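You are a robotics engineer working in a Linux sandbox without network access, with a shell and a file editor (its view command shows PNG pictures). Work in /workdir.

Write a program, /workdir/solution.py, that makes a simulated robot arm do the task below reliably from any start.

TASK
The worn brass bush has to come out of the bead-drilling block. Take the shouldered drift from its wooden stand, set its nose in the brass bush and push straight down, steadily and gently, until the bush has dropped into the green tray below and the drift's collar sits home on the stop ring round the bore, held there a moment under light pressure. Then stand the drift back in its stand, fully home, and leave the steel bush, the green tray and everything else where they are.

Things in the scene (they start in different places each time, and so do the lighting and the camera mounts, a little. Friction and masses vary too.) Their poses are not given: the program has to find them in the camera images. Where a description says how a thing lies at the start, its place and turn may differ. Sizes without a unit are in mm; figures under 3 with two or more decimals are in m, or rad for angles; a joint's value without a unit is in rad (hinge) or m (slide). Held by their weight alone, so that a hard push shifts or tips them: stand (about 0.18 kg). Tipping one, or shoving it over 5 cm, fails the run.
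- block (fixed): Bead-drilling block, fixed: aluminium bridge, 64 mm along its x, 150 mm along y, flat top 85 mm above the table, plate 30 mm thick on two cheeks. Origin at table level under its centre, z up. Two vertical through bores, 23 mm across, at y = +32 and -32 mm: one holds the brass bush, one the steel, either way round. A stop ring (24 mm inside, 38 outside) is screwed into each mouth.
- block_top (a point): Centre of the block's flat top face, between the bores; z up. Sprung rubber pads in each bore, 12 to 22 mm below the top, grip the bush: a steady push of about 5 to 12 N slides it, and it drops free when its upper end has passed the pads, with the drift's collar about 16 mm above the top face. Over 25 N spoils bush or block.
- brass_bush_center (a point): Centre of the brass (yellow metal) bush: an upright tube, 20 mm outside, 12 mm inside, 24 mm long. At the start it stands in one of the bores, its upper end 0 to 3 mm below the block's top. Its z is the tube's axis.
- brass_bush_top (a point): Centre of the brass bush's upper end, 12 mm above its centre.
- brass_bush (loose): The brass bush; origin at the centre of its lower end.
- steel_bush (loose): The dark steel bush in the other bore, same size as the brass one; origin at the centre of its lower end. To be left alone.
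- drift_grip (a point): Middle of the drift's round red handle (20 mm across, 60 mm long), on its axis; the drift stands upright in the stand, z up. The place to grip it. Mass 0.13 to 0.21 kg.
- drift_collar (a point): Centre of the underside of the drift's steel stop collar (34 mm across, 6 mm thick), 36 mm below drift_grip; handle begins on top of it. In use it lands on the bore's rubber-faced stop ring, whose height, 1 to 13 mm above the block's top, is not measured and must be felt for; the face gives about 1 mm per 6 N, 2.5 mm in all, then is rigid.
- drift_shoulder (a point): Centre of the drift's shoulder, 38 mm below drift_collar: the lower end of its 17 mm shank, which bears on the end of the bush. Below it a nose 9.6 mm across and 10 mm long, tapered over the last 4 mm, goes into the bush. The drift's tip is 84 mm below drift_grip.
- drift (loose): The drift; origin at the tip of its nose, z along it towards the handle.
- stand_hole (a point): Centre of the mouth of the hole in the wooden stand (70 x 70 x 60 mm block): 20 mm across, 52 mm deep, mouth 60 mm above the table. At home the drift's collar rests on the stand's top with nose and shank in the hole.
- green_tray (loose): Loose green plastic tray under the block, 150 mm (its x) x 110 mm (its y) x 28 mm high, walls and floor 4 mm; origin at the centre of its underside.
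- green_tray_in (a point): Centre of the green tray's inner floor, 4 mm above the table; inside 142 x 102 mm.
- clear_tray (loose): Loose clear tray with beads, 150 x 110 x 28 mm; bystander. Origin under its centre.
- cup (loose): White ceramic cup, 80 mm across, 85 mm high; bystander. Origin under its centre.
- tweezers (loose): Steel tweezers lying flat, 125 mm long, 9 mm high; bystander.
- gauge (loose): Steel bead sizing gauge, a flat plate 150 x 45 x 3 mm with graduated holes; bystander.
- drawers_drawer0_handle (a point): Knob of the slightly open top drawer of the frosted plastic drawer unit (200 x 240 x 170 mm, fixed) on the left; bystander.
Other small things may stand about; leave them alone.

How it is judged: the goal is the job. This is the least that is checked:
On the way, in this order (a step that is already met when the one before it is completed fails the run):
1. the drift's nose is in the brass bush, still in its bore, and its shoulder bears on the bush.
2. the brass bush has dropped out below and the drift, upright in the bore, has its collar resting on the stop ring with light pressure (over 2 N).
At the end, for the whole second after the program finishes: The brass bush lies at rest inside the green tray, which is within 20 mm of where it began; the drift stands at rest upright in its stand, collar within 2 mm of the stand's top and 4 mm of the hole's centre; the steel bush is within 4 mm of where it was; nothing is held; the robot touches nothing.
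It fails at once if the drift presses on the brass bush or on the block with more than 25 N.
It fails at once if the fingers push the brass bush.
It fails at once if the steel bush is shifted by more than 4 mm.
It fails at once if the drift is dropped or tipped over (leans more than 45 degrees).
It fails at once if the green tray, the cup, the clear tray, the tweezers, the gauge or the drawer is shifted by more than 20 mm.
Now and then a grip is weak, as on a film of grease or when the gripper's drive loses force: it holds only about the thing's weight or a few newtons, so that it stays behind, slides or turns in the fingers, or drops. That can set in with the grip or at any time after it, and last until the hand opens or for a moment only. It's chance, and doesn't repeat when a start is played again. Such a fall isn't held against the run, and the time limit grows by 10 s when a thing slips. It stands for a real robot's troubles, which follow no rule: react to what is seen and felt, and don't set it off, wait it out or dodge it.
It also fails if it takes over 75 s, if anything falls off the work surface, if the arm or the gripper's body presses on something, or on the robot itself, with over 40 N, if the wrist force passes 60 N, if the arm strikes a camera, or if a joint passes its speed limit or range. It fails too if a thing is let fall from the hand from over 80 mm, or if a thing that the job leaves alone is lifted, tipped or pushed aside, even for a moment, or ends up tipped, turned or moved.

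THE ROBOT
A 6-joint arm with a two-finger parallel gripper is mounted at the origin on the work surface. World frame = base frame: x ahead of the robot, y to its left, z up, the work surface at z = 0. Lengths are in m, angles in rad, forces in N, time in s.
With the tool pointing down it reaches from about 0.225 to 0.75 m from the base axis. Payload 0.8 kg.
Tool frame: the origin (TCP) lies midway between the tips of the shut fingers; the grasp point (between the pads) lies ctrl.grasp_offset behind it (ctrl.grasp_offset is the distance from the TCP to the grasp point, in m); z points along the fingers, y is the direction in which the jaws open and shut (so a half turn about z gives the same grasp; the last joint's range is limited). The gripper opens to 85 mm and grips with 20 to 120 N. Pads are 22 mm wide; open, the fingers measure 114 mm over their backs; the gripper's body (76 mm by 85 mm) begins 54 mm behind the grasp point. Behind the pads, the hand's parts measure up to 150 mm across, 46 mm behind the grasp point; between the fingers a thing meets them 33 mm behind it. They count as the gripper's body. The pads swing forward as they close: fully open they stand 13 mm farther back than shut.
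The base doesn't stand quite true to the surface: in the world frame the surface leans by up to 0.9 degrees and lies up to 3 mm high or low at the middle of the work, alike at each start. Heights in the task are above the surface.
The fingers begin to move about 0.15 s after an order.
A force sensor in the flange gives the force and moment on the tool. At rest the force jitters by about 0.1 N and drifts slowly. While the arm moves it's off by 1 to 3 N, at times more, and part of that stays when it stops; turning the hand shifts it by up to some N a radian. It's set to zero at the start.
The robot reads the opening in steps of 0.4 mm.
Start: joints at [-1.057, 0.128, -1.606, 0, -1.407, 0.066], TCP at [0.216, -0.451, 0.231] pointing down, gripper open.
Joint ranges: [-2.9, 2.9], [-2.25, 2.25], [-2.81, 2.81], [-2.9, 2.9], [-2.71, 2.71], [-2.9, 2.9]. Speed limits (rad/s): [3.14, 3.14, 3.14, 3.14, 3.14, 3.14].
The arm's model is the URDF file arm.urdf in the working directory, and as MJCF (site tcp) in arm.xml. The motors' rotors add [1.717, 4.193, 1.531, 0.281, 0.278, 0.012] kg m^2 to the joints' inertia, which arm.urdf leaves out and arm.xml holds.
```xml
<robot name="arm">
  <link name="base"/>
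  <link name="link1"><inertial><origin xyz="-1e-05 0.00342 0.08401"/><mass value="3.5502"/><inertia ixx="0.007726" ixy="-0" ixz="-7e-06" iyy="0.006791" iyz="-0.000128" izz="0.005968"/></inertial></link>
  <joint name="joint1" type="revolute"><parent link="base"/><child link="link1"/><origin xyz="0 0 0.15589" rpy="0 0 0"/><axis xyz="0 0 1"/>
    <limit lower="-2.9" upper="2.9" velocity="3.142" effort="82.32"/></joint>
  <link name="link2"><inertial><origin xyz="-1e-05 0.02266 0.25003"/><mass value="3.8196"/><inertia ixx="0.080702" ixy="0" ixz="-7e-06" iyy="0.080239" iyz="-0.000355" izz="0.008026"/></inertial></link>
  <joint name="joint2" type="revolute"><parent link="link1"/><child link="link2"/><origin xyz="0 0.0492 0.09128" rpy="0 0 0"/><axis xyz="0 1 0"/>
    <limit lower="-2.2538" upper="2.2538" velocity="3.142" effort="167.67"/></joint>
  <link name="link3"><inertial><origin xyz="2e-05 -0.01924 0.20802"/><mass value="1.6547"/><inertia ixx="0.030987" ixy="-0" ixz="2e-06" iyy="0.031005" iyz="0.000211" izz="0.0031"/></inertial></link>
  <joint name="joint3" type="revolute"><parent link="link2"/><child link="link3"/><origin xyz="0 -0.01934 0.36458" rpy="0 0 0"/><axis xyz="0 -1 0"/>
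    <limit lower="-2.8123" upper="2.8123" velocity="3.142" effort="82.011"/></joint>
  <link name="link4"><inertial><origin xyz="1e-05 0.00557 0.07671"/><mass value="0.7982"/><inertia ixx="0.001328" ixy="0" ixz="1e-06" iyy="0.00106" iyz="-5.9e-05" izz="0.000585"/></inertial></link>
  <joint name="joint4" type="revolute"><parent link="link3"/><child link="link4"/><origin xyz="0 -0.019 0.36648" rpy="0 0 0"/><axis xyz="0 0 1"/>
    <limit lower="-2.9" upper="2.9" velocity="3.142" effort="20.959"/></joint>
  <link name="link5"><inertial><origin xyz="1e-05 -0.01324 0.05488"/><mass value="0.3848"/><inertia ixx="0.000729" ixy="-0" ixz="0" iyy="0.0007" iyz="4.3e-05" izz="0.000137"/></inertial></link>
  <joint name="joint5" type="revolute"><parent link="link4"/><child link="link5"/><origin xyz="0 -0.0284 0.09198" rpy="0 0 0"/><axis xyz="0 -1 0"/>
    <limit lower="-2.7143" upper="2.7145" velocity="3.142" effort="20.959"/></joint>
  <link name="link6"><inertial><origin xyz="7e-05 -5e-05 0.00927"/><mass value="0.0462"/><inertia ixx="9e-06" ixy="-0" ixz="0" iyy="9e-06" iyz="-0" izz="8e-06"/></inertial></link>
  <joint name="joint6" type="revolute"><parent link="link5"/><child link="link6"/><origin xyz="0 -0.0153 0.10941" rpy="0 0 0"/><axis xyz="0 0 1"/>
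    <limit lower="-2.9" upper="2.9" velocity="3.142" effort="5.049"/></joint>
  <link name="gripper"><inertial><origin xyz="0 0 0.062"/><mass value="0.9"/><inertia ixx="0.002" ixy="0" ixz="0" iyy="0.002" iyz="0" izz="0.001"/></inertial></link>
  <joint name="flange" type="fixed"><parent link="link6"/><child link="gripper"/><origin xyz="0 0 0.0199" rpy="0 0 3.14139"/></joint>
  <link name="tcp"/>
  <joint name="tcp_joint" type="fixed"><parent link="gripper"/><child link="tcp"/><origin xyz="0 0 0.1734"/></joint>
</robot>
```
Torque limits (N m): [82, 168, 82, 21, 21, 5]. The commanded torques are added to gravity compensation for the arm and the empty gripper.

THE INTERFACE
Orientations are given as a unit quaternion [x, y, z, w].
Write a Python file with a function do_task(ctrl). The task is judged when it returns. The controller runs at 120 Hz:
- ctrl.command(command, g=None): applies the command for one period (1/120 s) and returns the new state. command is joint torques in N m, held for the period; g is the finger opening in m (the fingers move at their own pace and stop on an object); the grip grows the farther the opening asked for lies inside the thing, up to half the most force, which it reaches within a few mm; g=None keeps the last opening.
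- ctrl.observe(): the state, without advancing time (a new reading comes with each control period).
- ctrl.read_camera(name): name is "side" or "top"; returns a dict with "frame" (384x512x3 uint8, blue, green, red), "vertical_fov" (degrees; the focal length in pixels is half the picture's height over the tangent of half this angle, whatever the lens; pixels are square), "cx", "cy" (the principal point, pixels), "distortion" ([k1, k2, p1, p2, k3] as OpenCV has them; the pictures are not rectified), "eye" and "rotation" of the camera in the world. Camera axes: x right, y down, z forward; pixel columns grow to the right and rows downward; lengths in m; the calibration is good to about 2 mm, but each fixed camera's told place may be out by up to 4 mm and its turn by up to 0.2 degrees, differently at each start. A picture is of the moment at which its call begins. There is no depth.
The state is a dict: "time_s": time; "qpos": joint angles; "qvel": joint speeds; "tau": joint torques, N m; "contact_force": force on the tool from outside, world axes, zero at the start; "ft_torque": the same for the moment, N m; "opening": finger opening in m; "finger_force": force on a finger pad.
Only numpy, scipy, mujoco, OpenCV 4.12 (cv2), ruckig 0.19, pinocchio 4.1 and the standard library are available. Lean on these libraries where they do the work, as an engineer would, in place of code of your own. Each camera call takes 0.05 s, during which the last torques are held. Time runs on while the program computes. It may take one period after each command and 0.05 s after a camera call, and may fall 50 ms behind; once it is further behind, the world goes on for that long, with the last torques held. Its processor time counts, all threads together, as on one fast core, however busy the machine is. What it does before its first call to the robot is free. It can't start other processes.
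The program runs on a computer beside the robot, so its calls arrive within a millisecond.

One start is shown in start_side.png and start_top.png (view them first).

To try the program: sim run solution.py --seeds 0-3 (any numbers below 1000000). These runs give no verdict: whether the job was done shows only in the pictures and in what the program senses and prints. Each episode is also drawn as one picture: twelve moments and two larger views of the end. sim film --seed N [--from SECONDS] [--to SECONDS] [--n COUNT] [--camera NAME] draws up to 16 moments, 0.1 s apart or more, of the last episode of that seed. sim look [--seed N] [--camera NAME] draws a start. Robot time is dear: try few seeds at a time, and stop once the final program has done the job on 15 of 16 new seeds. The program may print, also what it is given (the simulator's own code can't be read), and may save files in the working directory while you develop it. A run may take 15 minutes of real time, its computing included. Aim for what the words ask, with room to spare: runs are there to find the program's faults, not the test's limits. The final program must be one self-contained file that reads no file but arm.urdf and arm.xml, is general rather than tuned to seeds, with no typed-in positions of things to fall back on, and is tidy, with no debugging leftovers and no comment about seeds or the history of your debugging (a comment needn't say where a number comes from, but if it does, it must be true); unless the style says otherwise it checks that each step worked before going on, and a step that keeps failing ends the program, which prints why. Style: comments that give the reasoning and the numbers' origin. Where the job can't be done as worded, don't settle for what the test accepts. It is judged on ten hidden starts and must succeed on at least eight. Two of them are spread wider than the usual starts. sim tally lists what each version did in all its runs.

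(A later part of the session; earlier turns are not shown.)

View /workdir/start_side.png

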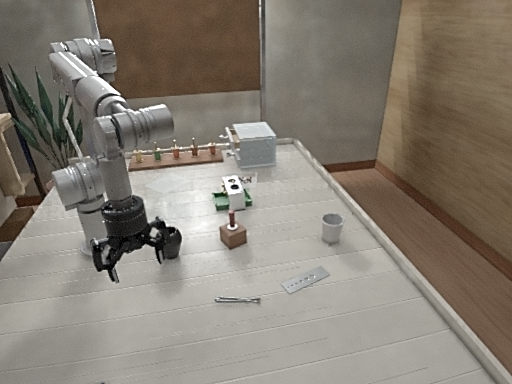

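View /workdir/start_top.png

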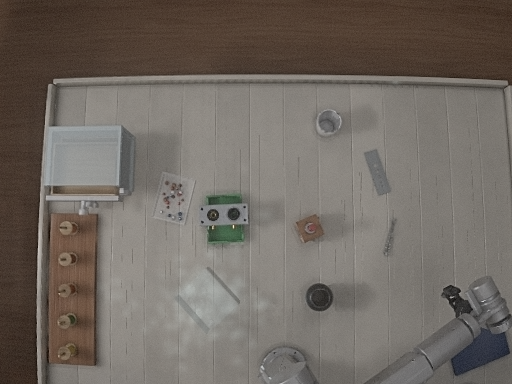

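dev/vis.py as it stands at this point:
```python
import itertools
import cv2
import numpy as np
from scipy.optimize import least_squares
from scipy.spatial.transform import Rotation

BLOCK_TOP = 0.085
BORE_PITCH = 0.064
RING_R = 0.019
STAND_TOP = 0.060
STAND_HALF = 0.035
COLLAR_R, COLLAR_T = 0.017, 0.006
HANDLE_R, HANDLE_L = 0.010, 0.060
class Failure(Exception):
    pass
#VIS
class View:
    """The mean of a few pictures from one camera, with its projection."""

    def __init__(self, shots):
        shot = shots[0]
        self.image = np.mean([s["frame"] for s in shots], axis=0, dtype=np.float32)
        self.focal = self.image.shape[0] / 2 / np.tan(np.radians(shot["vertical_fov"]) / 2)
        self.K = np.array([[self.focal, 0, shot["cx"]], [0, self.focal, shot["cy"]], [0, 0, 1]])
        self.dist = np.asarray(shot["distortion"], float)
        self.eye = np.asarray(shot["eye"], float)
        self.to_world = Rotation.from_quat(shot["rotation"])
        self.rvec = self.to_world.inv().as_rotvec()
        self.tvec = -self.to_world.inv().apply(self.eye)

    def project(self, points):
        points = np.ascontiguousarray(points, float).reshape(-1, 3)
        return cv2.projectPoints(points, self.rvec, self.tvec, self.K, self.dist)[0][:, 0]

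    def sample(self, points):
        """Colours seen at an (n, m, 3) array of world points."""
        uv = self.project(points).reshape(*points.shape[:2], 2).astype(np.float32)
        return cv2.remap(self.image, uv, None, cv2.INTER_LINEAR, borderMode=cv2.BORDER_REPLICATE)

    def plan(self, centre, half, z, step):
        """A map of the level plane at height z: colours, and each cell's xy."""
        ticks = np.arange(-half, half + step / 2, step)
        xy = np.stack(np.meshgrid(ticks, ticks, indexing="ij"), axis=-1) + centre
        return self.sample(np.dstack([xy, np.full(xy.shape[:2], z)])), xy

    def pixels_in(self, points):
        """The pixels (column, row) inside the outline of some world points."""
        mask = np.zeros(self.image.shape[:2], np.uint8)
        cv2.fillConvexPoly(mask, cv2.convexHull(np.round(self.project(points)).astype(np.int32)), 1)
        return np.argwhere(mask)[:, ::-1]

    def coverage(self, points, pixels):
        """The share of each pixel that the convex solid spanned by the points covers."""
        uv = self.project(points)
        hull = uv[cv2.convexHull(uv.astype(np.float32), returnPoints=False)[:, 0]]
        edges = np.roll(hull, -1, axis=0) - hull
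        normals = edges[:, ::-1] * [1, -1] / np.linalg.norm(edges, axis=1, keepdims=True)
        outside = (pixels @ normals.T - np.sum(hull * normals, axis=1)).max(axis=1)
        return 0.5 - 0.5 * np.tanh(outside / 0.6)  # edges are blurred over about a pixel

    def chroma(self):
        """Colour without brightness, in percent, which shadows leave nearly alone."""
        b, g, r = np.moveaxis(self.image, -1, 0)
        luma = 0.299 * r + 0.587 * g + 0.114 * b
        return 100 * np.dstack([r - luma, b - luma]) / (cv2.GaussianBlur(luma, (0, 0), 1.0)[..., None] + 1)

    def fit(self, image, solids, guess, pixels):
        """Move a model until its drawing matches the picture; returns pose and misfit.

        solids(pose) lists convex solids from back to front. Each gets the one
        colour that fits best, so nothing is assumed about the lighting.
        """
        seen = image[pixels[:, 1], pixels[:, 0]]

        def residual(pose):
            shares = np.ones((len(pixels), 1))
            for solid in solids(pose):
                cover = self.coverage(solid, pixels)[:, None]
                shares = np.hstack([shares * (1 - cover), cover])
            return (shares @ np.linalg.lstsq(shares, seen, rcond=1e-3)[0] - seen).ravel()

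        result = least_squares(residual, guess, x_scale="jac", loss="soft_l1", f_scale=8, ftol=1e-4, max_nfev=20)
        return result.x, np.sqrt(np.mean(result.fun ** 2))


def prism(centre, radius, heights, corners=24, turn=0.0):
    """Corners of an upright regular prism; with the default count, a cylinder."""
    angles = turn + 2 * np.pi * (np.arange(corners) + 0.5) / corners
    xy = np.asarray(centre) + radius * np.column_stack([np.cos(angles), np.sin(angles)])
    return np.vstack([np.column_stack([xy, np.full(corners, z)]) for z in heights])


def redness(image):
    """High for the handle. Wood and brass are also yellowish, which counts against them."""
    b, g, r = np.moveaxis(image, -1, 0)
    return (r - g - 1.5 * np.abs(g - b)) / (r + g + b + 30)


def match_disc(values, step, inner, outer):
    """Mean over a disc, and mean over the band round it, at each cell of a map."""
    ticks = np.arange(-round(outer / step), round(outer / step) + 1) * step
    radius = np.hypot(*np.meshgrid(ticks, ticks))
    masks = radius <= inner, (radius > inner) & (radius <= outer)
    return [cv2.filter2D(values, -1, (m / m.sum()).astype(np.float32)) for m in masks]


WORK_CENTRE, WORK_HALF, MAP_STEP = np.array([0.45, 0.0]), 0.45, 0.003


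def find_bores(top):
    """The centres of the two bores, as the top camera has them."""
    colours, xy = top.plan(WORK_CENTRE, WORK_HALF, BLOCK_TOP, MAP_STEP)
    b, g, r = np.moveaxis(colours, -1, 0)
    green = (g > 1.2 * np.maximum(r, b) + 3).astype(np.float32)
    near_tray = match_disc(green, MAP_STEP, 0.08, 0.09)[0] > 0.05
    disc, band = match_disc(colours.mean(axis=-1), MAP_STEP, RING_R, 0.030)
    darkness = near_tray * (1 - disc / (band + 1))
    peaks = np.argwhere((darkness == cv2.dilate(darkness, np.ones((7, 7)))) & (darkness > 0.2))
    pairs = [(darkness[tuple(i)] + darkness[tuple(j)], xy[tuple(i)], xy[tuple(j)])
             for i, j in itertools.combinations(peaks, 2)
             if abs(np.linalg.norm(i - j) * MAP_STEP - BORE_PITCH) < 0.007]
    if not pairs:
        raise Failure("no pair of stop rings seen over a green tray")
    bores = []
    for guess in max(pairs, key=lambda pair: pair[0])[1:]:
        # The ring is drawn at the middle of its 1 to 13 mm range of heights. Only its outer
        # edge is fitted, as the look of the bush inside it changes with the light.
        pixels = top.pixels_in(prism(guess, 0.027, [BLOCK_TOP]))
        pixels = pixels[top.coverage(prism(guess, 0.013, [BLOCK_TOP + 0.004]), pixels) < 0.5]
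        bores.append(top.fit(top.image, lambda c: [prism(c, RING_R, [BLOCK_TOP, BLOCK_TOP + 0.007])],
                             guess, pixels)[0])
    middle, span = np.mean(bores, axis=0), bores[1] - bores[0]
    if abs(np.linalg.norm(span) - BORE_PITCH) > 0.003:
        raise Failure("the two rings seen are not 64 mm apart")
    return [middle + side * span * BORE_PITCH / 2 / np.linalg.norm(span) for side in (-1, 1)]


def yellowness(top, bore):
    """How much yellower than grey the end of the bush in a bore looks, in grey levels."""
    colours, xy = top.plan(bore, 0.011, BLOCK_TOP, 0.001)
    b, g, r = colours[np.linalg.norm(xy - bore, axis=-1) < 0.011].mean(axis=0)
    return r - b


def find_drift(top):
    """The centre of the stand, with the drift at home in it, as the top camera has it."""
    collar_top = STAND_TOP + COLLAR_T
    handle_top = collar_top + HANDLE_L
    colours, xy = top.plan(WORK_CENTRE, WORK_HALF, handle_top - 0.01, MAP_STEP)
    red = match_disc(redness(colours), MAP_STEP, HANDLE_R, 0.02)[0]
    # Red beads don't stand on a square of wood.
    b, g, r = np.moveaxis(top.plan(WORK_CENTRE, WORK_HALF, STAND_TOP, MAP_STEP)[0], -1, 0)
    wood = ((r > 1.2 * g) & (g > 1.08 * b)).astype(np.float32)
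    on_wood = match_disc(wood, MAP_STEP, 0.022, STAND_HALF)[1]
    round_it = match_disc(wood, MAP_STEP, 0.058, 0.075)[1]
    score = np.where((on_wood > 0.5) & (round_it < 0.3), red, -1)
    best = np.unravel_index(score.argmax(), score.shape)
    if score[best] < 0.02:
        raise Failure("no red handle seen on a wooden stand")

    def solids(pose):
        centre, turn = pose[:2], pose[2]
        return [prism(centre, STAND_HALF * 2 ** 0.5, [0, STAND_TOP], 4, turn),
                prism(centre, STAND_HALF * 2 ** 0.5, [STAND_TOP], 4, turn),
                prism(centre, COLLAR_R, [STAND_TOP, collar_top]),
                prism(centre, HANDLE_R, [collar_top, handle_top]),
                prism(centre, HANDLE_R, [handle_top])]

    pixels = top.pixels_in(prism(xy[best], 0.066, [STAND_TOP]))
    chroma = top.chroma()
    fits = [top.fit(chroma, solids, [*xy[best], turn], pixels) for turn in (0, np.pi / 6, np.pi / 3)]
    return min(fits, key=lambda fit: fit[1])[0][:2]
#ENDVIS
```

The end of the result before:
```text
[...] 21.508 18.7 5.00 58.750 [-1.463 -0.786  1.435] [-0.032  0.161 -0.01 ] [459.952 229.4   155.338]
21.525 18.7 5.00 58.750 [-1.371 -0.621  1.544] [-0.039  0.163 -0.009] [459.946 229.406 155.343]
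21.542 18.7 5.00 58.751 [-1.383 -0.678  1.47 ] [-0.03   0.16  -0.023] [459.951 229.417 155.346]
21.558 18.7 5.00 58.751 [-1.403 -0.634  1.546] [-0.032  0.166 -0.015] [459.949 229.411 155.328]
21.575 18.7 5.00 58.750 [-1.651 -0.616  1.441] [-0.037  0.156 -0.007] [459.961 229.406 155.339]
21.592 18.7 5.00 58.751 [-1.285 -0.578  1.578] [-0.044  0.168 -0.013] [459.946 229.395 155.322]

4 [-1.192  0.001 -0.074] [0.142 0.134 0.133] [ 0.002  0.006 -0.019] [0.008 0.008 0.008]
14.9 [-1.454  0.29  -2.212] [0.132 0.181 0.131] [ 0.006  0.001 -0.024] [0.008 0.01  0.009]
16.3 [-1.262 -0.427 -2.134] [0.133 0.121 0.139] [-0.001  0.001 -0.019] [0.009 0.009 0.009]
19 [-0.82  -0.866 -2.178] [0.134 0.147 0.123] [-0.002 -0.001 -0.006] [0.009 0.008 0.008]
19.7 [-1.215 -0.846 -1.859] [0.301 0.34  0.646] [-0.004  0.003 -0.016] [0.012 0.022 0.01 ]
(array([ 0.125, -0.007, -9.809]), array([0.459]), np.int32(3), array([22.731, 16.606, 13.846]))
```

```bash
cd /workdir; cat > solution.py <<'E'
"""Push the brass bush out of the drilling block with the drift, and put the drift back.

The top camera places things to within about a centimetre, but the nose must meet the bush
to within about 3 mm. Nearly all of that error is one shift common to the whole picture, so
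the fingers feel where the drift's handle really is, and the same shift is applied to the
bore. Heights along the way are felt with the wrist sensor, and the side camera checks that
the drift has not slid in the fingers.

Lengths are in m, forces in N. Positions are in the bench frame: the world frame with the
base's lean taken out, so that the surface is level at z = 0 (give or take 3 mm).
"""
import itertools
from collections import deque

import cv2
import mujoco
import numpy as np
from ruckig import InputParameter, Ruckig, Synchronization, Trajectory
from scipy.optimize import least_squares
from scipy.spatial.transform import Rotation

DT = 1 / 120

# Sizes from the task description.
BLOCK_TOP = 0.085
BORE_PITCH = 0.064
RING_R, RING_MAX_HEIGHT = 0.019, 0.013
STAND_TOP, STAND_HALF = 0.060, 0.035
COLLAR_R, COLLAR_T = 0.017, 0.006
HANDLE_R, HANDLE_L = 0.010, 0.060
GRIP_TO_COLLAR, COLLAR_TO_SHOULDER, COLLAR_TO_TIP = 0.036, 0.038, 0.048
BUSH_FREE = 0.016  # the collar's height over the block when the bush drops
FLANGE_TO_TCP = 0.1734  # from arm.xml

# The square that is searched for things covers the arm's reach ahead of the base.
WORK_CENTRE, WORK_HALF = np.array([0.45, 0.0]), 0.45
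MAP_STEP = 0.003  # about one pixel of the top camera

# Yaw of the hand. With the jaws along x the side camera sees the handle between them.
JAWS_ALONG_Y, JAWS_ALONG_X = 0.0, -np.pi / 2
OPEN = 0.054  # 17 mm each side of the handle, for a camera error of up to about 11 mm
SHUT = 0.008  # far enough inside the handle for the full grip of about 60 N

TOUCH_FORCE = 3.5  # above the sensor's error in slow motion, below the 5 N that slide the bush
PUSH_FORCE = 18.0  # between the 12 N the bush may need and the 25 N that spoil it
SEAT_FORCE = 6.5  # over the 2 N asked for even if the sensor is 3 N out; 1 mm into the rubber
SLOW, BRISK = 0.010, 0.030  # m/s, where contact is expected and where it is not
TRIES = 4


class Failure(Exception):
    """A step that cannot be put right."""


class Slip(Exception):
    """The drift is not in the fingers as it was gripped."""


# ---------------------------------------------------------------- seeing

class View:
    """The mean of a few pictures from one camera, with its projection."""

    def __init__(self, shots, level):
        shot = shots[0]
        self.image = np.mean([s["frame"] for s in shots], axis=0, dtype=np.float32)
        focal = self.image.shape[0] / 2 / np.tan(np.radians(shot["vertical_fov"]) / 2)
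        self.K = np.array([[focal, 0, shot["cx"]], [0, focal, shot["cy"]], [0, 0, 1]])
        self.dist = np.asarray(shot["distortion"], float)
        self.eye = to_bench(level, shot["eye"])
        to_camera = (level * Rotation.from_quat(shot["rotation"])).inv()
        self.rvec, self.tvec = to_camera.as_rotvec(), -to_camera.apply(self.eye)

    def project(self, points):
        points = np.ascontiguousarray(points, float).reshape(-1, 3)
        return cv2.projectPoints(points, self.rvec, self.tvec, self.K, self.dist)[0][:, 0]

    def sample(self, points):
        """Colours seen at an (n, m, 3) array of points."""
        uv = self.project(points).reshape(*points.shape[:2], 2).astype(np.float32)
        return cv2.remap(self.image, uv, None, cv2.INTER_LINEAR, borderMode=cv2.BORDER_REPLICATE)

    def plan(self, centre, half, z, step):
        """A map of the level plane at height z: colours, and each cell's xy."""
        ticks = np.arange(-half, half + step / 2, step)
        xy = np.stack(np.meshgrid(ticks, ticks, indexing="ij"), axis=-1) + centre
        return self.sample(np.dstack([xy, np.full(xy.shape[:2], z)])), xy

    def chroma(self):
        """Colour without brightness, in percent, which shadows leave nearly alone."""
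        b, _, r = np.moveaxis(self.image, -1, 0)
        luma = cv2.cvtColor(self.image, cv2.COLOR_BGR2GRAY)
        return 100 * np.dstack([r - luma, b - luma]) / (cv2.GaussianBlur(luma, (0, 0), 1.0)[..., None] + 1)

    def pixels_in(self, points):
        """The pixels (column, row) inside the outline of some points."""
        mask = np.zeros(self.image.shape[:2], np.uint8)
        cv2.fillConvexPoly(mask, cv2.convexHull(np.round(self.project(points)).astype(np.int32)), 1)
        return np.argwhere(mask)[:, ::-1]

    def coverage(self, points, pixels):
        """The share of each pixel that the convex solid spanned by the points covers."""
        uv = self.project(points)
        hull = uv[cv2.convexHull(uv.astype(np.float32), returnPoints=False)[:, 0]]
        edges = np.roll(hull, -1, axis=0) - hull
        normals = edges[:, ::-1] * [1, -1] / np.linalg.norm(edges, axis=1, keepdims=True)
        outside = (pixels @ normals.T - np.sum(hull * normals, axis=1)).max(axis=1)
        return 0.5 - 0.5 * np.tanh(outside / 0.6)  # edges are blurred over about a pixel

    def fit(self, image, solids, guess, pixels):
        """Move a model until its drawing matches the image; returns its pose and the misfit.

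        solids(pose) lists convex solids from back to front. Each gets the one colour that
        fits best, so nothing is assumed about the lighting.
        """
        seen = image[pixels[:, 1], pixels[:, 0]]

        def residual(pose):
            shares = np.ones((len(pixels), 1))
            for solid in solids(pose):
                cover = self.coverage(solid, pixels)[:, None]
                shares = np.hstack([shares * (1 - cover), cover])
            return (shares @ np.linalg.lstsq(shares, seen, rcond=1e-3)[0] - seen).ravel()

        result = least_squares(residual, guess, x_scale="jac", loss="soft_l1", f_scale=8,
                               ftol=1e-4, max_nfev=20)
        return result.x, result.cost


def to_bench(level, point):
    """A world point in the bench frame, which is turned about the middle of the work."""
    pivot = np.append(WORK_CENTRE, 0)
    return level.apply(np.asarray(point, float) - pivot) + pivot


def prism(centre, radius, heights, corners=24, turn=0.0):
    """Corners of an upright regular prism; with the default count, a cylinder."""
    angles = turn + 2 * np.pi * (np.arange(corners) + 0.5) / corners
    xy = np.asarray(centre) + radius * np.column_stack([np.cos(angles), np.sin(angles)])
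    return np.vstack([np.column_stack([xy, np.full(corners, z)]) for z in heights])


def redness(colours):
    """About 0.1 to 0.2 on the handle. Wood and brass are yellowish, which counts against them."""
    b, g, r = np.moveaxis(colours, -1, 0)
    return (r - g - 1.5 * np.abs(g - b)) / (r + g + b + 30)


def band_mean(values, inner, outer):
    """For each cell of a map, the mean of the cells between two radii from it."""
    ticks = np.arange(-round(outer / MAP_STEP), round(outer / MAP_STEP) + 1) * MAP_STEP
    radius = np.hypot(*np.meshgrid(ticks, ticks))
    band = (radius >= inner) & (radius < outer)
    return cv2.filter2D(values.astype(np.float32), -1, (band / band.sum()).astype(np.float32))


def find_bores(top):
    """The centres of the two bores: dark rings on a light face, 64 mm apart, over the green tray."""
    colours, xy = top.plan(WORK_CENTRE, WORK_HALF, BLOCK_TOP, MAP_STEP)
    b, g, r = np.moveaxis(colours, -1, 0)
    near_tray = band_mean(g > 1.15 * np.maximum(r, b) + 3, 0, 0.08) > 0.05
    grey = colours.mean(axis=-1)
    darkness = near_tray * (1 - band_mean(grey, 0, RING_R) / (band_mean(grey, RING_R, 0.030) + 1))
    peaks = np.argwhere((darkness == cv2.dilate(darkness, np.ones((7, 7)))) & (darkness > 0.15))
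    pairs = [(darkness[tuple(i)] + darkness[tuple(j)], xy[tuple(i)], xy[tuple(j)])
             for i, j in itertools.combinations(peaks, 2)
             if abs(np.linalg.norm(i - j) * MAP_STEP - BORE_PITCH) < 0.007]
    if not pairs:
        raise Failure("no pair of stop rings seen over a green tray")

    def ring(centre):  # drawn at the middle of its range of heights
        return [prism(centre, RING_R, [BLOCK_TOP, BLOCK_TOP + 0.007])]

    bores = []
    for guess in max(pairs, key=lambda pair: pair[0])[1:]:
        # Only the outer edge is fitted, as the look of the bush changes with the light.
        pixels = top.pixels_in(prism(guess, 0.027, [BLOCK_TOP]))
        pixels = pixels[top.coverage(prism(guess, 0.013, [BLOCK_TOP + 0.004]), pixels) < 0.5]
        bores.append(top.fit(top.image, ring, guess, pixels)[0])
    span = bores[1] - bores[0]
    if abs(np.linalg.norm(span) - BORE_PITCH) > 0.004:
        raise Failure("the two rings seen are not 64 mm apart")
    return [np.mean(bores, axis=0) + side * span * BORE_PITCH / 2 / np.linalg.norm(span) for side in (-1, 1)]


def find_brass(top):
    """The centre of the bore whose bush is the yellower."""
    def yellowness(bore):
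        colours, xy = top.plan(bore, 0.011, BLOCK_TOP, 0.001)
        b, _, r = colours[np.linalg.norm(xy - bore, axis=-1) < 0.011].mean(axis=0)
        return r - b

    steel, brass = sorted(find_bores(top), key=yellowness)
    # Brass leads by 4 grey levels in glare and by 10 to 20 otherwise; noise is well under 1.
    if yellowness(brass) - yellowness(steel) < 1.5:
        raise Failure("cannot tell the brass bush from the steel one")
    return brass


def find_stand(top):
    """The centre of the stand with the drift at home in it."""
    collar_top = STAND_TOP + COLLAR_T
    handle_top = collar_top + HANDLE_L
    colours, xy = top.plan(WORK_CENTRE, WORK_HALF, handle_top - 0.01, MAP_STEP)
    red = band_mean(redness(colours), 0, HANDLE_R)
    # Other red things don't stand on a lone patch of wood of the stand's size.
    b, g, r = np.moveaxis(top.plan(WORK_CENTRE, WORK_HALF, STAND_TOP, MAP_STEP)[0], -1, 0)
    wood = (r > 1.14 * g) & (g > 1.06 * b)
    red[(band_mean(wood, 0.022, STAND_HALF) < 0.5) | (band_mean(wood, 0.058, 0.075) > 0.3)] = -1
    best = np.unravel_index(red.argmax(), red.shape)
    if red[best] < 0.03:
        raise Failure("no red handle seen on a wooden stand")

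    def solids(pose):
        centre, turn = pose[:2], pose[2]
        return [prism(centre, STAND_HALF * 2 ** 0.5, [0, STAND_TOP], 4, turn),
                prism(centre, STAND_HALF * 2 ** 0.5, [STAND_TOP], 4, turn),
                prism(centre, COLLAR_R, [STAND_TOP, collar_top]),
                prism(centre, HANDLE_R, [collar_top, handle_top]),
                prism(centre, HANDLE_R, [handle_top])]

    pixels, chroma = top.pixels_in(prism(xy[best], 0.066, [STAND_TOP])), top.chroma()
    fits = [top.fit(chroma, solids, [*xy[best], turn], pixels) for turn in (0, np.pi / 6, np.pi / 3)]
    return min(fits, key=lambda fit: fit[1])[0][:2]


def handle_foot(side, xy, collar_z):
    """How far above collar_z the side camera sees the red handle end; None if it sees no handle."""
    across = np.cross(np.append(xy - side.eye[:2], 0), [0, 0, 1])
    rises, sideways = np.arange(-0.065, 0.075, 0.001), np.arange(-0.020, 0.0205, 0.001)
    points = (np.append(xy, collar_z) + rises[:, None, None] * [0, 0, 1]
              + sideways[None, :, None] * across / np.linalg.norm(across))
    red = cv2.blur(np.clip(redness(side.sample(points)), 0, None), (11, 1))
    bar = cv2.blur(red, (1, 41))
    row, column = np.unravel_index(bar.argmax(), bar.shape)
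    # From the reddest stretch, go down to where the red has fallen to half.
    profile, half = red[:, column], bar[row, column] / 2
    below = np.flatnonzero(profile[:row] < half)
    if half < 0.015 or not below.size:
        return None
    return rises[below[-1]]


# ---------------------------------------------------------------- moving and feeling

class Arm:
    """Torque control of the downward-pointing hand along a reference (x, y, z, yaw) of the TCP."""

    OMEGA = 28.0  # rad/s; a stiff servo that is still well damped at 120 Hz

    def __init__(self, ctrl):
        self.ctrl = ctrl
        self.model = mujoco.MjModel.from_xml_path("arm.xml")
        self.model.opt.disableflags |= mujoco.mjtDisableBit.mjDSBL_CONSTRAINT
        self.data = mujoco.MjData(self.model)
        self.level = self.measure_lean()
        self.model.opt.gravity[:] = 0  # the robot compensates it
        self.model.body_pos[1] = to_bench(self.level, self.model.body_pos[1])
        self.model.body_quat[1] = np.roll(self.level.as_quat(), 1)

        self.state = ctrl.observe()
        self.q, self.qd, self.integral = np.array(self.state["qpos"]), np.zeros(6), np.zeros(6)
        position, rotation, _ = self.kinematics(self.q)
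        self.pose = np.append(position, np.arctan2(*rotation.apply([1, 0, 0])[1::-1]))
        self.tilt = (rotation * self.downward(self.pose[3]).inv()).as_rotvec()
        self.opening = None
        self.wrenches, self.bias = deque(maxlen=24), np.zeros(6)

    def measure_lean(self):
        """The turn that levels the world frame.

        With nothing commanded the joint torques are the gravity compensation, which is
        linear in the gravity vector. The bench is level, so that vector is its normal.
        """
        states = [self.ctrl.command(np.zeros(6)) for _ in range(48)]
        self.data.qpos[:] = states[-1]["qpos"]
        columns = []
        for axis in np.eye(3):
            self.model.opt.gravity[:] = 9.81 * axis
            mujoco.mj_forward(self.model, self.data)
            columns.append(self.data.qfrc_bias.copy())
        torque = np.mean([s["tau"] for s in states], axis=0)
        slope = np.linalg.lstsq(np.column_stack(columns[:2]), torque + columns[2], rcond=None)[0]
        if np.linalg.norm(slope) > np.radians(1.2):  # more than the base can lean: not believable
            return Rotation.identity()
        return Rotation.from_rotvec([-slope[1], slope[0], 0])

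    @staticmethod
    def downward(yaw):
        return Rotation.from_euler("xz", [np.pi, yaw])

    def kinematics(self, q):
        self.data.qpos[:] = q
        mujoco.mj_kinematics(self.model, self.data)
        mujoco.mj_comPos(self.model, self.data)
        jacobian = np.zeros((6, 6))
        mujoco.mj_jacSite(self.model, self.data, jacobian[:3], jacobian[3:], 0)
        return self.data.site_xpos[0].copy(), Rotation.from_matrix(self.data.site_xmat[0].reshape(3, 3)), jacobian

    def step(self, pose=None):
        """One control period: inverse kinematics of the reference, then computed torque with PID."""
        if pose is not None:
            self.pose = np.array(pose, float)
        self.tilt *= 0.95  # the tilt the hand starts with fades out, to avoid a jolt
        goal = Rotation.from_rotvec(self.tilt) * self.downward(self.pose[3])
        q = self.q.copy()
        for _ in range(2):
            position, rotation, jacobian = self.kinematics(q)
            q += np.linalg.solve(jacobian, np.r_[self.pose[:3] - position, (goal * rotation.inv()).as_rotvec()])
        qd = (q - self.q) / DT
        if np.any(np.abs(q) > self.model.jnt_range[:, 1] - 0.05) or np.abs(qd).max() > 2.8:
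            raise Failure("the hand cannot reach the place")
        error = self.q - self.state["qpos"]
        self.integral += error * DT  # works off joint friction and the drift's weight
        self.data.qpos[:], self.data.qvel[:] = self.state["qpos"], self.state["qvel"]
        self.data.qacc[:] = (np.clip((qd - self.qd) / DT, -15, 15)
                             + self.OMEGA ** 2 * (error + 6 * self.integral)
                             + 1.7 * self.OMEGA * ((qd + self.qd) / 2 - self.state["qvel"]))
        mujoco.mj_inverse(self.model, self.data)
        self.q, self.qd = q, qd
        self.state = self.ctrl.command(self.data.qfrc_inverse.copy(), self.opening)
        self.wrenches.append(self.level.apply([self.state["contact_force"], self.state["ft_torque"]]).ravel())

    def wait(self, seconds):
        for _ in range(round(seconds / DT)):
            self.step()

    def look(self, camera, count):
        """A view taken at rest; the servo gets a turn after each picture."""
        shots = []
        for _ in range(count):
            shots.append(self.ctrl.read_camera(camera))
            self.state = self.ctrl.observe()
            self.step()
        return View(shots, self.level)

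    def move(self, xy=None, z=None, yaw=None, speed=0.35):
        """A straight, jerk-limited move; what is not given stays as it is."""
        goal = self.pose.copy()
        for part, value in ((slice(0, 2), xy), (2, z), (3, yaw)):
            if value is not None:
                goal[part] = value
        request, path = InputParameter(4), Trajectory(4)
        request.current_position, request.target_position = self.pose.tolist(), goal.tolist()
        request.max_velocity = [speed] * 3 + [1.6]
        request.max_acceleration = [1.0] * 3 + [6.0]
        request.max_jerk = [8.0] * 3 + [40.0]
        request.synchronization = Synchronization.Phase
        Ruckig(4).calculate(request, path)
        for t in np.arange(DT, path.duration + DT, DT):
            self.step(path.at_time(min(t, path.duration))[0])

    def tare(self):
        """Zero the wrist sensor at rest, as every move leaves it a new offset."""
        self.wait(0.3)
        self.bias = np.mean(self.wrenches, axis=0)

    def load(self, samples=3):
        """The upward force on the tool, and the moment that side forces make at the flange.

        The moment is returned as a vector along the side force. Motion disturbs it far less
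        than it does the force reading itself.
        """
        wrench = np.mean(list(self.wrenches)[-samples:], axis=0) - self.bias
        return wrench[2], np.array([-wrench[4], wrench[3]])

    def lower(self, z, speed, limit, stop=None):
        """Go down to z, pressing no harder than limit and giving way sideways.

        Returns True if the hand came to rest on something first. It also returns, with
        False, once stop() is true.
        """
        heights = deque(maxlen=30)
        rate = 0.0
        for _ in range(round((abs(self.pose[2] - z) / speed + 4) / DT)):
            if self.pose[2] <= z or (stop and stop()):
                return False
            force, moment = self.load()
            heights.append(self.pose[2])
            if len(heights) == heights.maxlen and heights[0] - heights[-1] < 0.0002 and force > limit - 1:
                return True
            # Slow down over the last 3.5 N, and speed up only gradually.
            rate = min(speed * np.clip((limit - force) / 3.5, -0.5, 1), max(rate, 0) + 0.4 * DT)
            # Give 1.5 mm/s per N of side force at the drift's tip, beyond a dead band for noise.
            side = moment / (FLANGE_TO_TCP + 0.07)
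            give = 0.0015 * np.clip(side - np.clip(side, -0.35, 0.35), -4, 4)
            self.step(self.pose + np.array([*give, -rate, 0]) * DT)
        return True

    def set_fingers(self, opening):
        """Order an opening and wait out the fingers' 0.15 s lag and their travel, at 0.1 m/s."""
        self.opening = opening
        self.wait(0.2 + abs(opening - self.state["opening"]) / 0.1)


# ---------------------------------------------------------------- the job

def search_pattern(pitch):
    """Offsets to try when a first insertion misses: the spot itself, then two hexagonal rings."""
    return np.vstack([np.zeros((1, 2))] + [prism((0, 0), ring * pitch, [0], 6 * ring)[:, :2] for ring in (1, 2)])


class Job:
    def __init__(self, ctrl):
        self.arm = Arm(ctrl)
        # The TCP's height over the collar's underside. The grip is 3 mm above the handle's
        # middle, or the palm could meet the handle's top where the surface lies high.
        self.hang = GRIP_TO_COLLAR + 0.003 - ctrl.grasp_offset
        # Carried, the tip clears the highest stop ring by 30 mm.
        self.travel_z = BLOCK_TOP + RING_MAX_HEIGHT + 0.030 + COLLAR_TO_TIP + self.hang
        self.stand = self.bore = None  # xy, in the arm's own reckoning once the handle has been felt
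        self.ring_z = None  # known once the collar has been pressed on it
        self.foot = None  # where the side camera sees the handle end when nothing has slipped

    def run(self):
        arm = self.arm
        top = arm.look("top", 4)
        seen_stand, seen_bore = find_stand(top), find_brass(top)
        arm.opening = OPEN
        arm.move(seen_stand, self.travel_z, JAWS_ALONG_Y)
        self.stand = self.centre_on_handle(STAND_TOP)
        self.bore = seen_bore + self.stand - seen_stand

        self.take(STAND_TOP)
        for _ in range(TRIES):
            try:
                self.enter_bush()
                break
            except Slip as slip:
                print(f"{slip}: back to the stand for a new grip")
                self.put_back()
                self.centre_on_handle(STAND_TOP)
                self.take(STAND_TOP)
        else:
            raise Failure("the drift keeps slipping on the way to the block")
        self.push_out()
        self.withdraw(self.ring_z)
        self.put_back()
        self.check_home()

    # -- gripping

    def centre_on_handle(self, seat_z):
        """Put the open hand round the standing drift and centre it by touch; returns the xy."""
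        arm = self.arm
        arm.move(z=min(arm.pose[2], seat_z + COLLAR_T + HANDLE_L + 0.012), yaw=JAWS_ALONG_Y)
        arm.tare()
        if arm.lower(seat_z + self.hang, 0.04, 6.0):
            arm.move(z=self.travel_z)
            raise Failure("the hand met something while going down round the handle")
        for yaw in (JAWS_ALONG_Y, JAWS_ALONG_X):
            arm.move(yaw=yaw)
            arm.move(arm.pose[:2] + self.feel_handle(np.array([-np.sin(yaw), np.cos(yaw)])), speed=0.05)
        return arm.pose[:2].copy()

    def feel_handle(self, jaw_axis):
        """Close slowly until one pad touches; returns the handle's offset along the jaws.

        The opening at that moment gives the size of the offset, the wrist moment its side.
        At 12 mm/s the fingers' lag nudges the handle by 1 mm, within its play in the hole.
        """
        arm = self.arm
        arm.tare()
        while arm.state["finger_force"] < 0.05:
            if arm.opening < HANDLE_R:
                raise Failure("no handle between the fingers")
            arm.opening -= 0.012 * DT
            arm.step()
        offset = max(arm.state["opening"] / 2 - HANDLE_R, 0)
        before = arm.load(24)[1]
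        arm.opening = OPEN
        arm.wait(0.1)
        side = np.sign((arm.load(10)[1] - before) @ jaw_axis)
        arm.wait(0.2)
        return side * offset * jaw_axis

    def grip(self):
        arm = self.arm
        arm.set_fingers(2 * HANDLE_R + 0.004)
        while arm.opening > SHUT:  # the last part gently, so as not to knock the drift
            arm.opening -= 0.04 * DT
            arm.step()
        arm.wait(0.2)
        if not self.holding():
            raise Failure("the fingers shut on nothing")

    def holding(self):
        return abs(self.arm.state["opening"] - 2 * HANDLE_R) < 0.005

    def seen_foot(self):
        arm = self.arm
        return handle_foot(arm.look("side", 2), arm.pose[:2], arm.pose[2] - self.hang)

    def check_grip(self):
        """Raise Slip unless the drift is held firmly and where it was gripped."""
        if not self.holding():
            raise Slip("the drift has left the fingers")
        if self.arm.state["finger_force"] < 20:  # the least a sound grip gives
            raise Slip("the grip has lost its force")
        foot = self.seen_foot()
        if foot is not None and self.foot is not None and abs(foot - self.foot) > 0.005:
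            raise Slip(f"the drift has slid {1000 * (foot - self.foot):+.0f} mm in the fingers")

    def take(self, seat_z):
        self.grip()
        self.foot = self.seen_foot()
        self.withdraw(seat_z)

    def withdraw(self, seat_z):
        """Lift the drift off its seat (stand or ring), with a new grip if it doesn't come along."""
        arm = self.arm
        for _ in range(TRIES):
            # After 25 mm the shank is still in its hole, so a slipping drift only falls home.
            arm.move(z=seat_z + self.hang + 0.025, speed=0.06)
            try:
                self.check_grip()
                arm.move(z=self.travel_z, speed=0.2)
                return
            except Slip as slip:
                print(f"{slip}: gripping it again")
            arm.tare()
            arm.lower(seat_z + self.hang, 2 * SLOW, TOUCH_FORCE)
            arm.set_fingers(OPEN)
            self.centre_on_handle(seat_z)
            self.grip()
            self.foot = self.seen_foot()
        raise Failure("the drift keeps slipping out of the grip")

    # -- at the block

    def tip_depth(self):
        """How far the tip is below the block's top."""
        return BLOCK_TOP - (self.arm.pose[2] - self.hang - COLLAR_TO_TIP)

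    def enter_bush(self):
        """Set the nose in the bush, until the shoulder bears on it."""
        arm = self.arm
        level = BLOCK_TOP + COLLAR_TO_TIP + self.hang  # the TCP's height with the tip at the block's top
        arm.move(self.bore)
        self.check_grip()
        arm.move(z=level + RING_MAX_HEIGHT + 0.006, speed=0.1)
        for offset in search_pattern(0.003):
            arm.move(self.bore + offset, speed=0.05)
            arm.tare()
            arm.lower(level - 0.025, SLOW, TOUCH_FORCE)
            # On the bush's rim the tip stops at most 3 mm down; in the bush, at least 10 mm.
            if self.tip_depth() > 0.0065:
                return
            print(f"the nose missed the bush ({1000 * self.tip_depth():.1f} mm down): trying beside it")
            arm.move(z=max(arm.pose[2], level) + 0.003, speed=0.05)
            self.check_grip()
        raise Slip("the nose does not find the bush")

    def push_out(self):
        """Push until the bush lets go, carry on to the stop ring, and hold the collar on it."""
        arm = self.arm
        # The lowest ring, with 12 mm more for a drift that has slid up against the palm.
        bottom = BLOCK_TOP + self.hang - 0.012
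        forces = []

        def bush_gone():
            forces.append(arm.load(8)[0])
            due = self.tip_depth() > COLLAR_TO_TIP - BUSH_FREE - 0.008
            return due and forces[-1] < 0.5 * np.percentile(forces, 75)

        if arm.lower(bottom, SLOW, PUSH_FORCE, bush_gone) or arm.pose[2] <= bottom:
            self.give_up("the bush did not come free")
        if not arm.lower(bottom, SLOW, SEAT_FORCE):
            self.give_up("the collar did not meet the stop ring")
        arm.wait(1.0)
        pressure = arm.load(24)[0]
        if pressure < TOUCH_FORCE:  # the drift has crept up in the fingers
            arm.lower(bottom, SLOW, SEAT_FORCE)
            arm.wait(1.0)
        self.ring_z = arm.pose[2] - self.hang + 0.001
        print(f"bush out at {np.percentile(forces, 75):.1f} N; collar held with {arm.load(24)[0]:.1f} N "
              f"on the ring, {1000 * (self.ring_z - BLOCK_TOP):.1f} mm above the block")

    def give_up(self, reason):
        """Stand the drift back before ending the program."""
        self.arm.move(z=self.travel_z, speed=0.06)
        self.put_back()
        raise Failure(reason)

    # -- back at the stand

    def put_back(self):
        """Lower the drift into the stand until the collar rests on it, and let go."""
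        arm = self.arm
        home = STAND_TOP + self.hang
        mouth = home + COLLAR_TO_SHOULDER  # the TCP's height with the shoulder at the stand's top
        arm.move(z=self.travel_z, speed=0.1)
        arm.move(self.stand)
        if not self.holding():
            raise Failure("the drift was dropped")
        foot = self.seen_foot()
        sag = 0 if foot is None or self.foot is None else self.foot - foot
        arm.move(z=home + COLLAR_TO_TIP + max(sag, 0) + 0.006, speed=0.15)
        # The shank has 1.5 mm of play each side, so tries 2 mm apart leave no gap between them.
        for offset in search_pattern(0.002):
            arm.move(self.stand + offset, speed=0.05)
            arm.tare()
            if not arm.lower(mouth + sag - 0.008, SLOW, TOUCH_FORCE):
                break
            print("the shoulder caught on the stand: trying beside it")
            arm.move(z=arm.pose[2] + 0.002, speed=0.05)
        else:
            raise Failure("the drift does not go into the stand")
        arm.lower(home + sag + 0.006, BRISK, TOUCH_FORCE)
        if not arm.lower(home - 0.012, SLOW, TOUCH_FORCE):
            raise Failure("the collar did not meet the stand")
        arm.set_fingers(OPEN)

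    def check_home(self):
        arm = self.arm
        arm.move(z=self.travel_z, speed=0.2)
        print("the drift is back in its stand")


def do_task(ctrl):
    job = Job(ctrl)
    try:
        job.run()
    except Failure as failure:
        print(f"stopped: {failure}")
    job.arm.wait(0.2)
E
cat > dev/wrap.py <<'E'
"""build dev/run.py = solution + logging (+ optional fault injection)"""
import sys
s=open('solution.py').read()
s+='''
import pickle as _p, time as _t, sys as _s
_log=[];_pics=[];_tag=['']
_step=Arm.step
def step(self,pose=None):
    _step(self,pose)
    _log.append(dict(self.state,pose=self.pose.copy(),p=self.kinematics(self.state['qpos'])[0],g=self.opening or .085,cmd=self.data.qfrc_inverse.copy(),tag=_tag[0]))
Arm.step=step
_look=Arm.look
def look(self,c,n):
    v=_look(self,c,n); d=dict(v.__dict__); d['image']=v.image.astype(np.float16); _pics.append((c,d,self.pose.copy(),self.state['time_s'],_tag[0])); return v
Arm.look=look
def _w(name,show):
    f=getattr(Job,name)
    def g(self,*a,**k):
        old=_tag[0]; _tag[0]=name
        try: r=f(self,*a,**k)
        finally: _tag[0]=old
        if show: print('  [%.1f] %s'%(self.arm.state['time_s'],name),None if r is None else np.round(np.array(r)*1e3,1), ('d=%.1f off=%s'%(self.tip_depth()*1e3,np.round((self.arm.pose[:2]-self.bore)*1e3,1)) if name in('enter_bush','push_out') else 'z=%.1f off=%s'%((self.arm.pose[2]-self.hang)*1e3,np.round((self.arm.pose[:2]-self.stand)*1e3,1)) if name=='put_back' else ''))
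        return r
    setattr(Job,name,g)
for n in 'feel_handle seen_foot enter_bush push_out put_back'.split(): _w(n,True)
for n in 'grip withdraw centre_on_handle'.split(): _w(n,False)
_do=do_task
def do_task(ctrl):
    try: _do(ctrl)
    finally:
        f='dev/log_%d.pkl'%(_t.time()*1000%1e9); _p.dump((_log,_pics),open(f,'wb')); print(f)
'''
if len(sys.argv)>1: s+=open(sys.argv[1]).read()
open('dev/run.py','w').write(s)
E
python3 dev/wrap.py; sim run dev/run.py --seeds 0-1
```

```text
seed 0: stopped at 0.70 s: joint 5 passed its speed limit (0.7 s, 0.07 s of it while the program computed)
  peaks (forces smoothed over 0.04 s; joint_speed as a share of its limit): {'wrist_N': 16.63, 'joint_speed': 1.22}
  printed:
    dev/log_222842291.pkl
seed 1: stopped at 0.70 s: joint 5 passed its speed limit (0.7 s, 0.07 s of it while the program computed)
  peaks (forces smoothed over 0.04 s; joint_speed as a share of its limit): {'wrist_N': 16.58, 'joint_speed': 1.24}
  printed:
    dev/log_222840886.pkl
seed 0 drawn, picture: /workdir/pics/film_7_0.png
seed 1 drawn, picture: /workdir/pics/film_7_1.png
2 run
```

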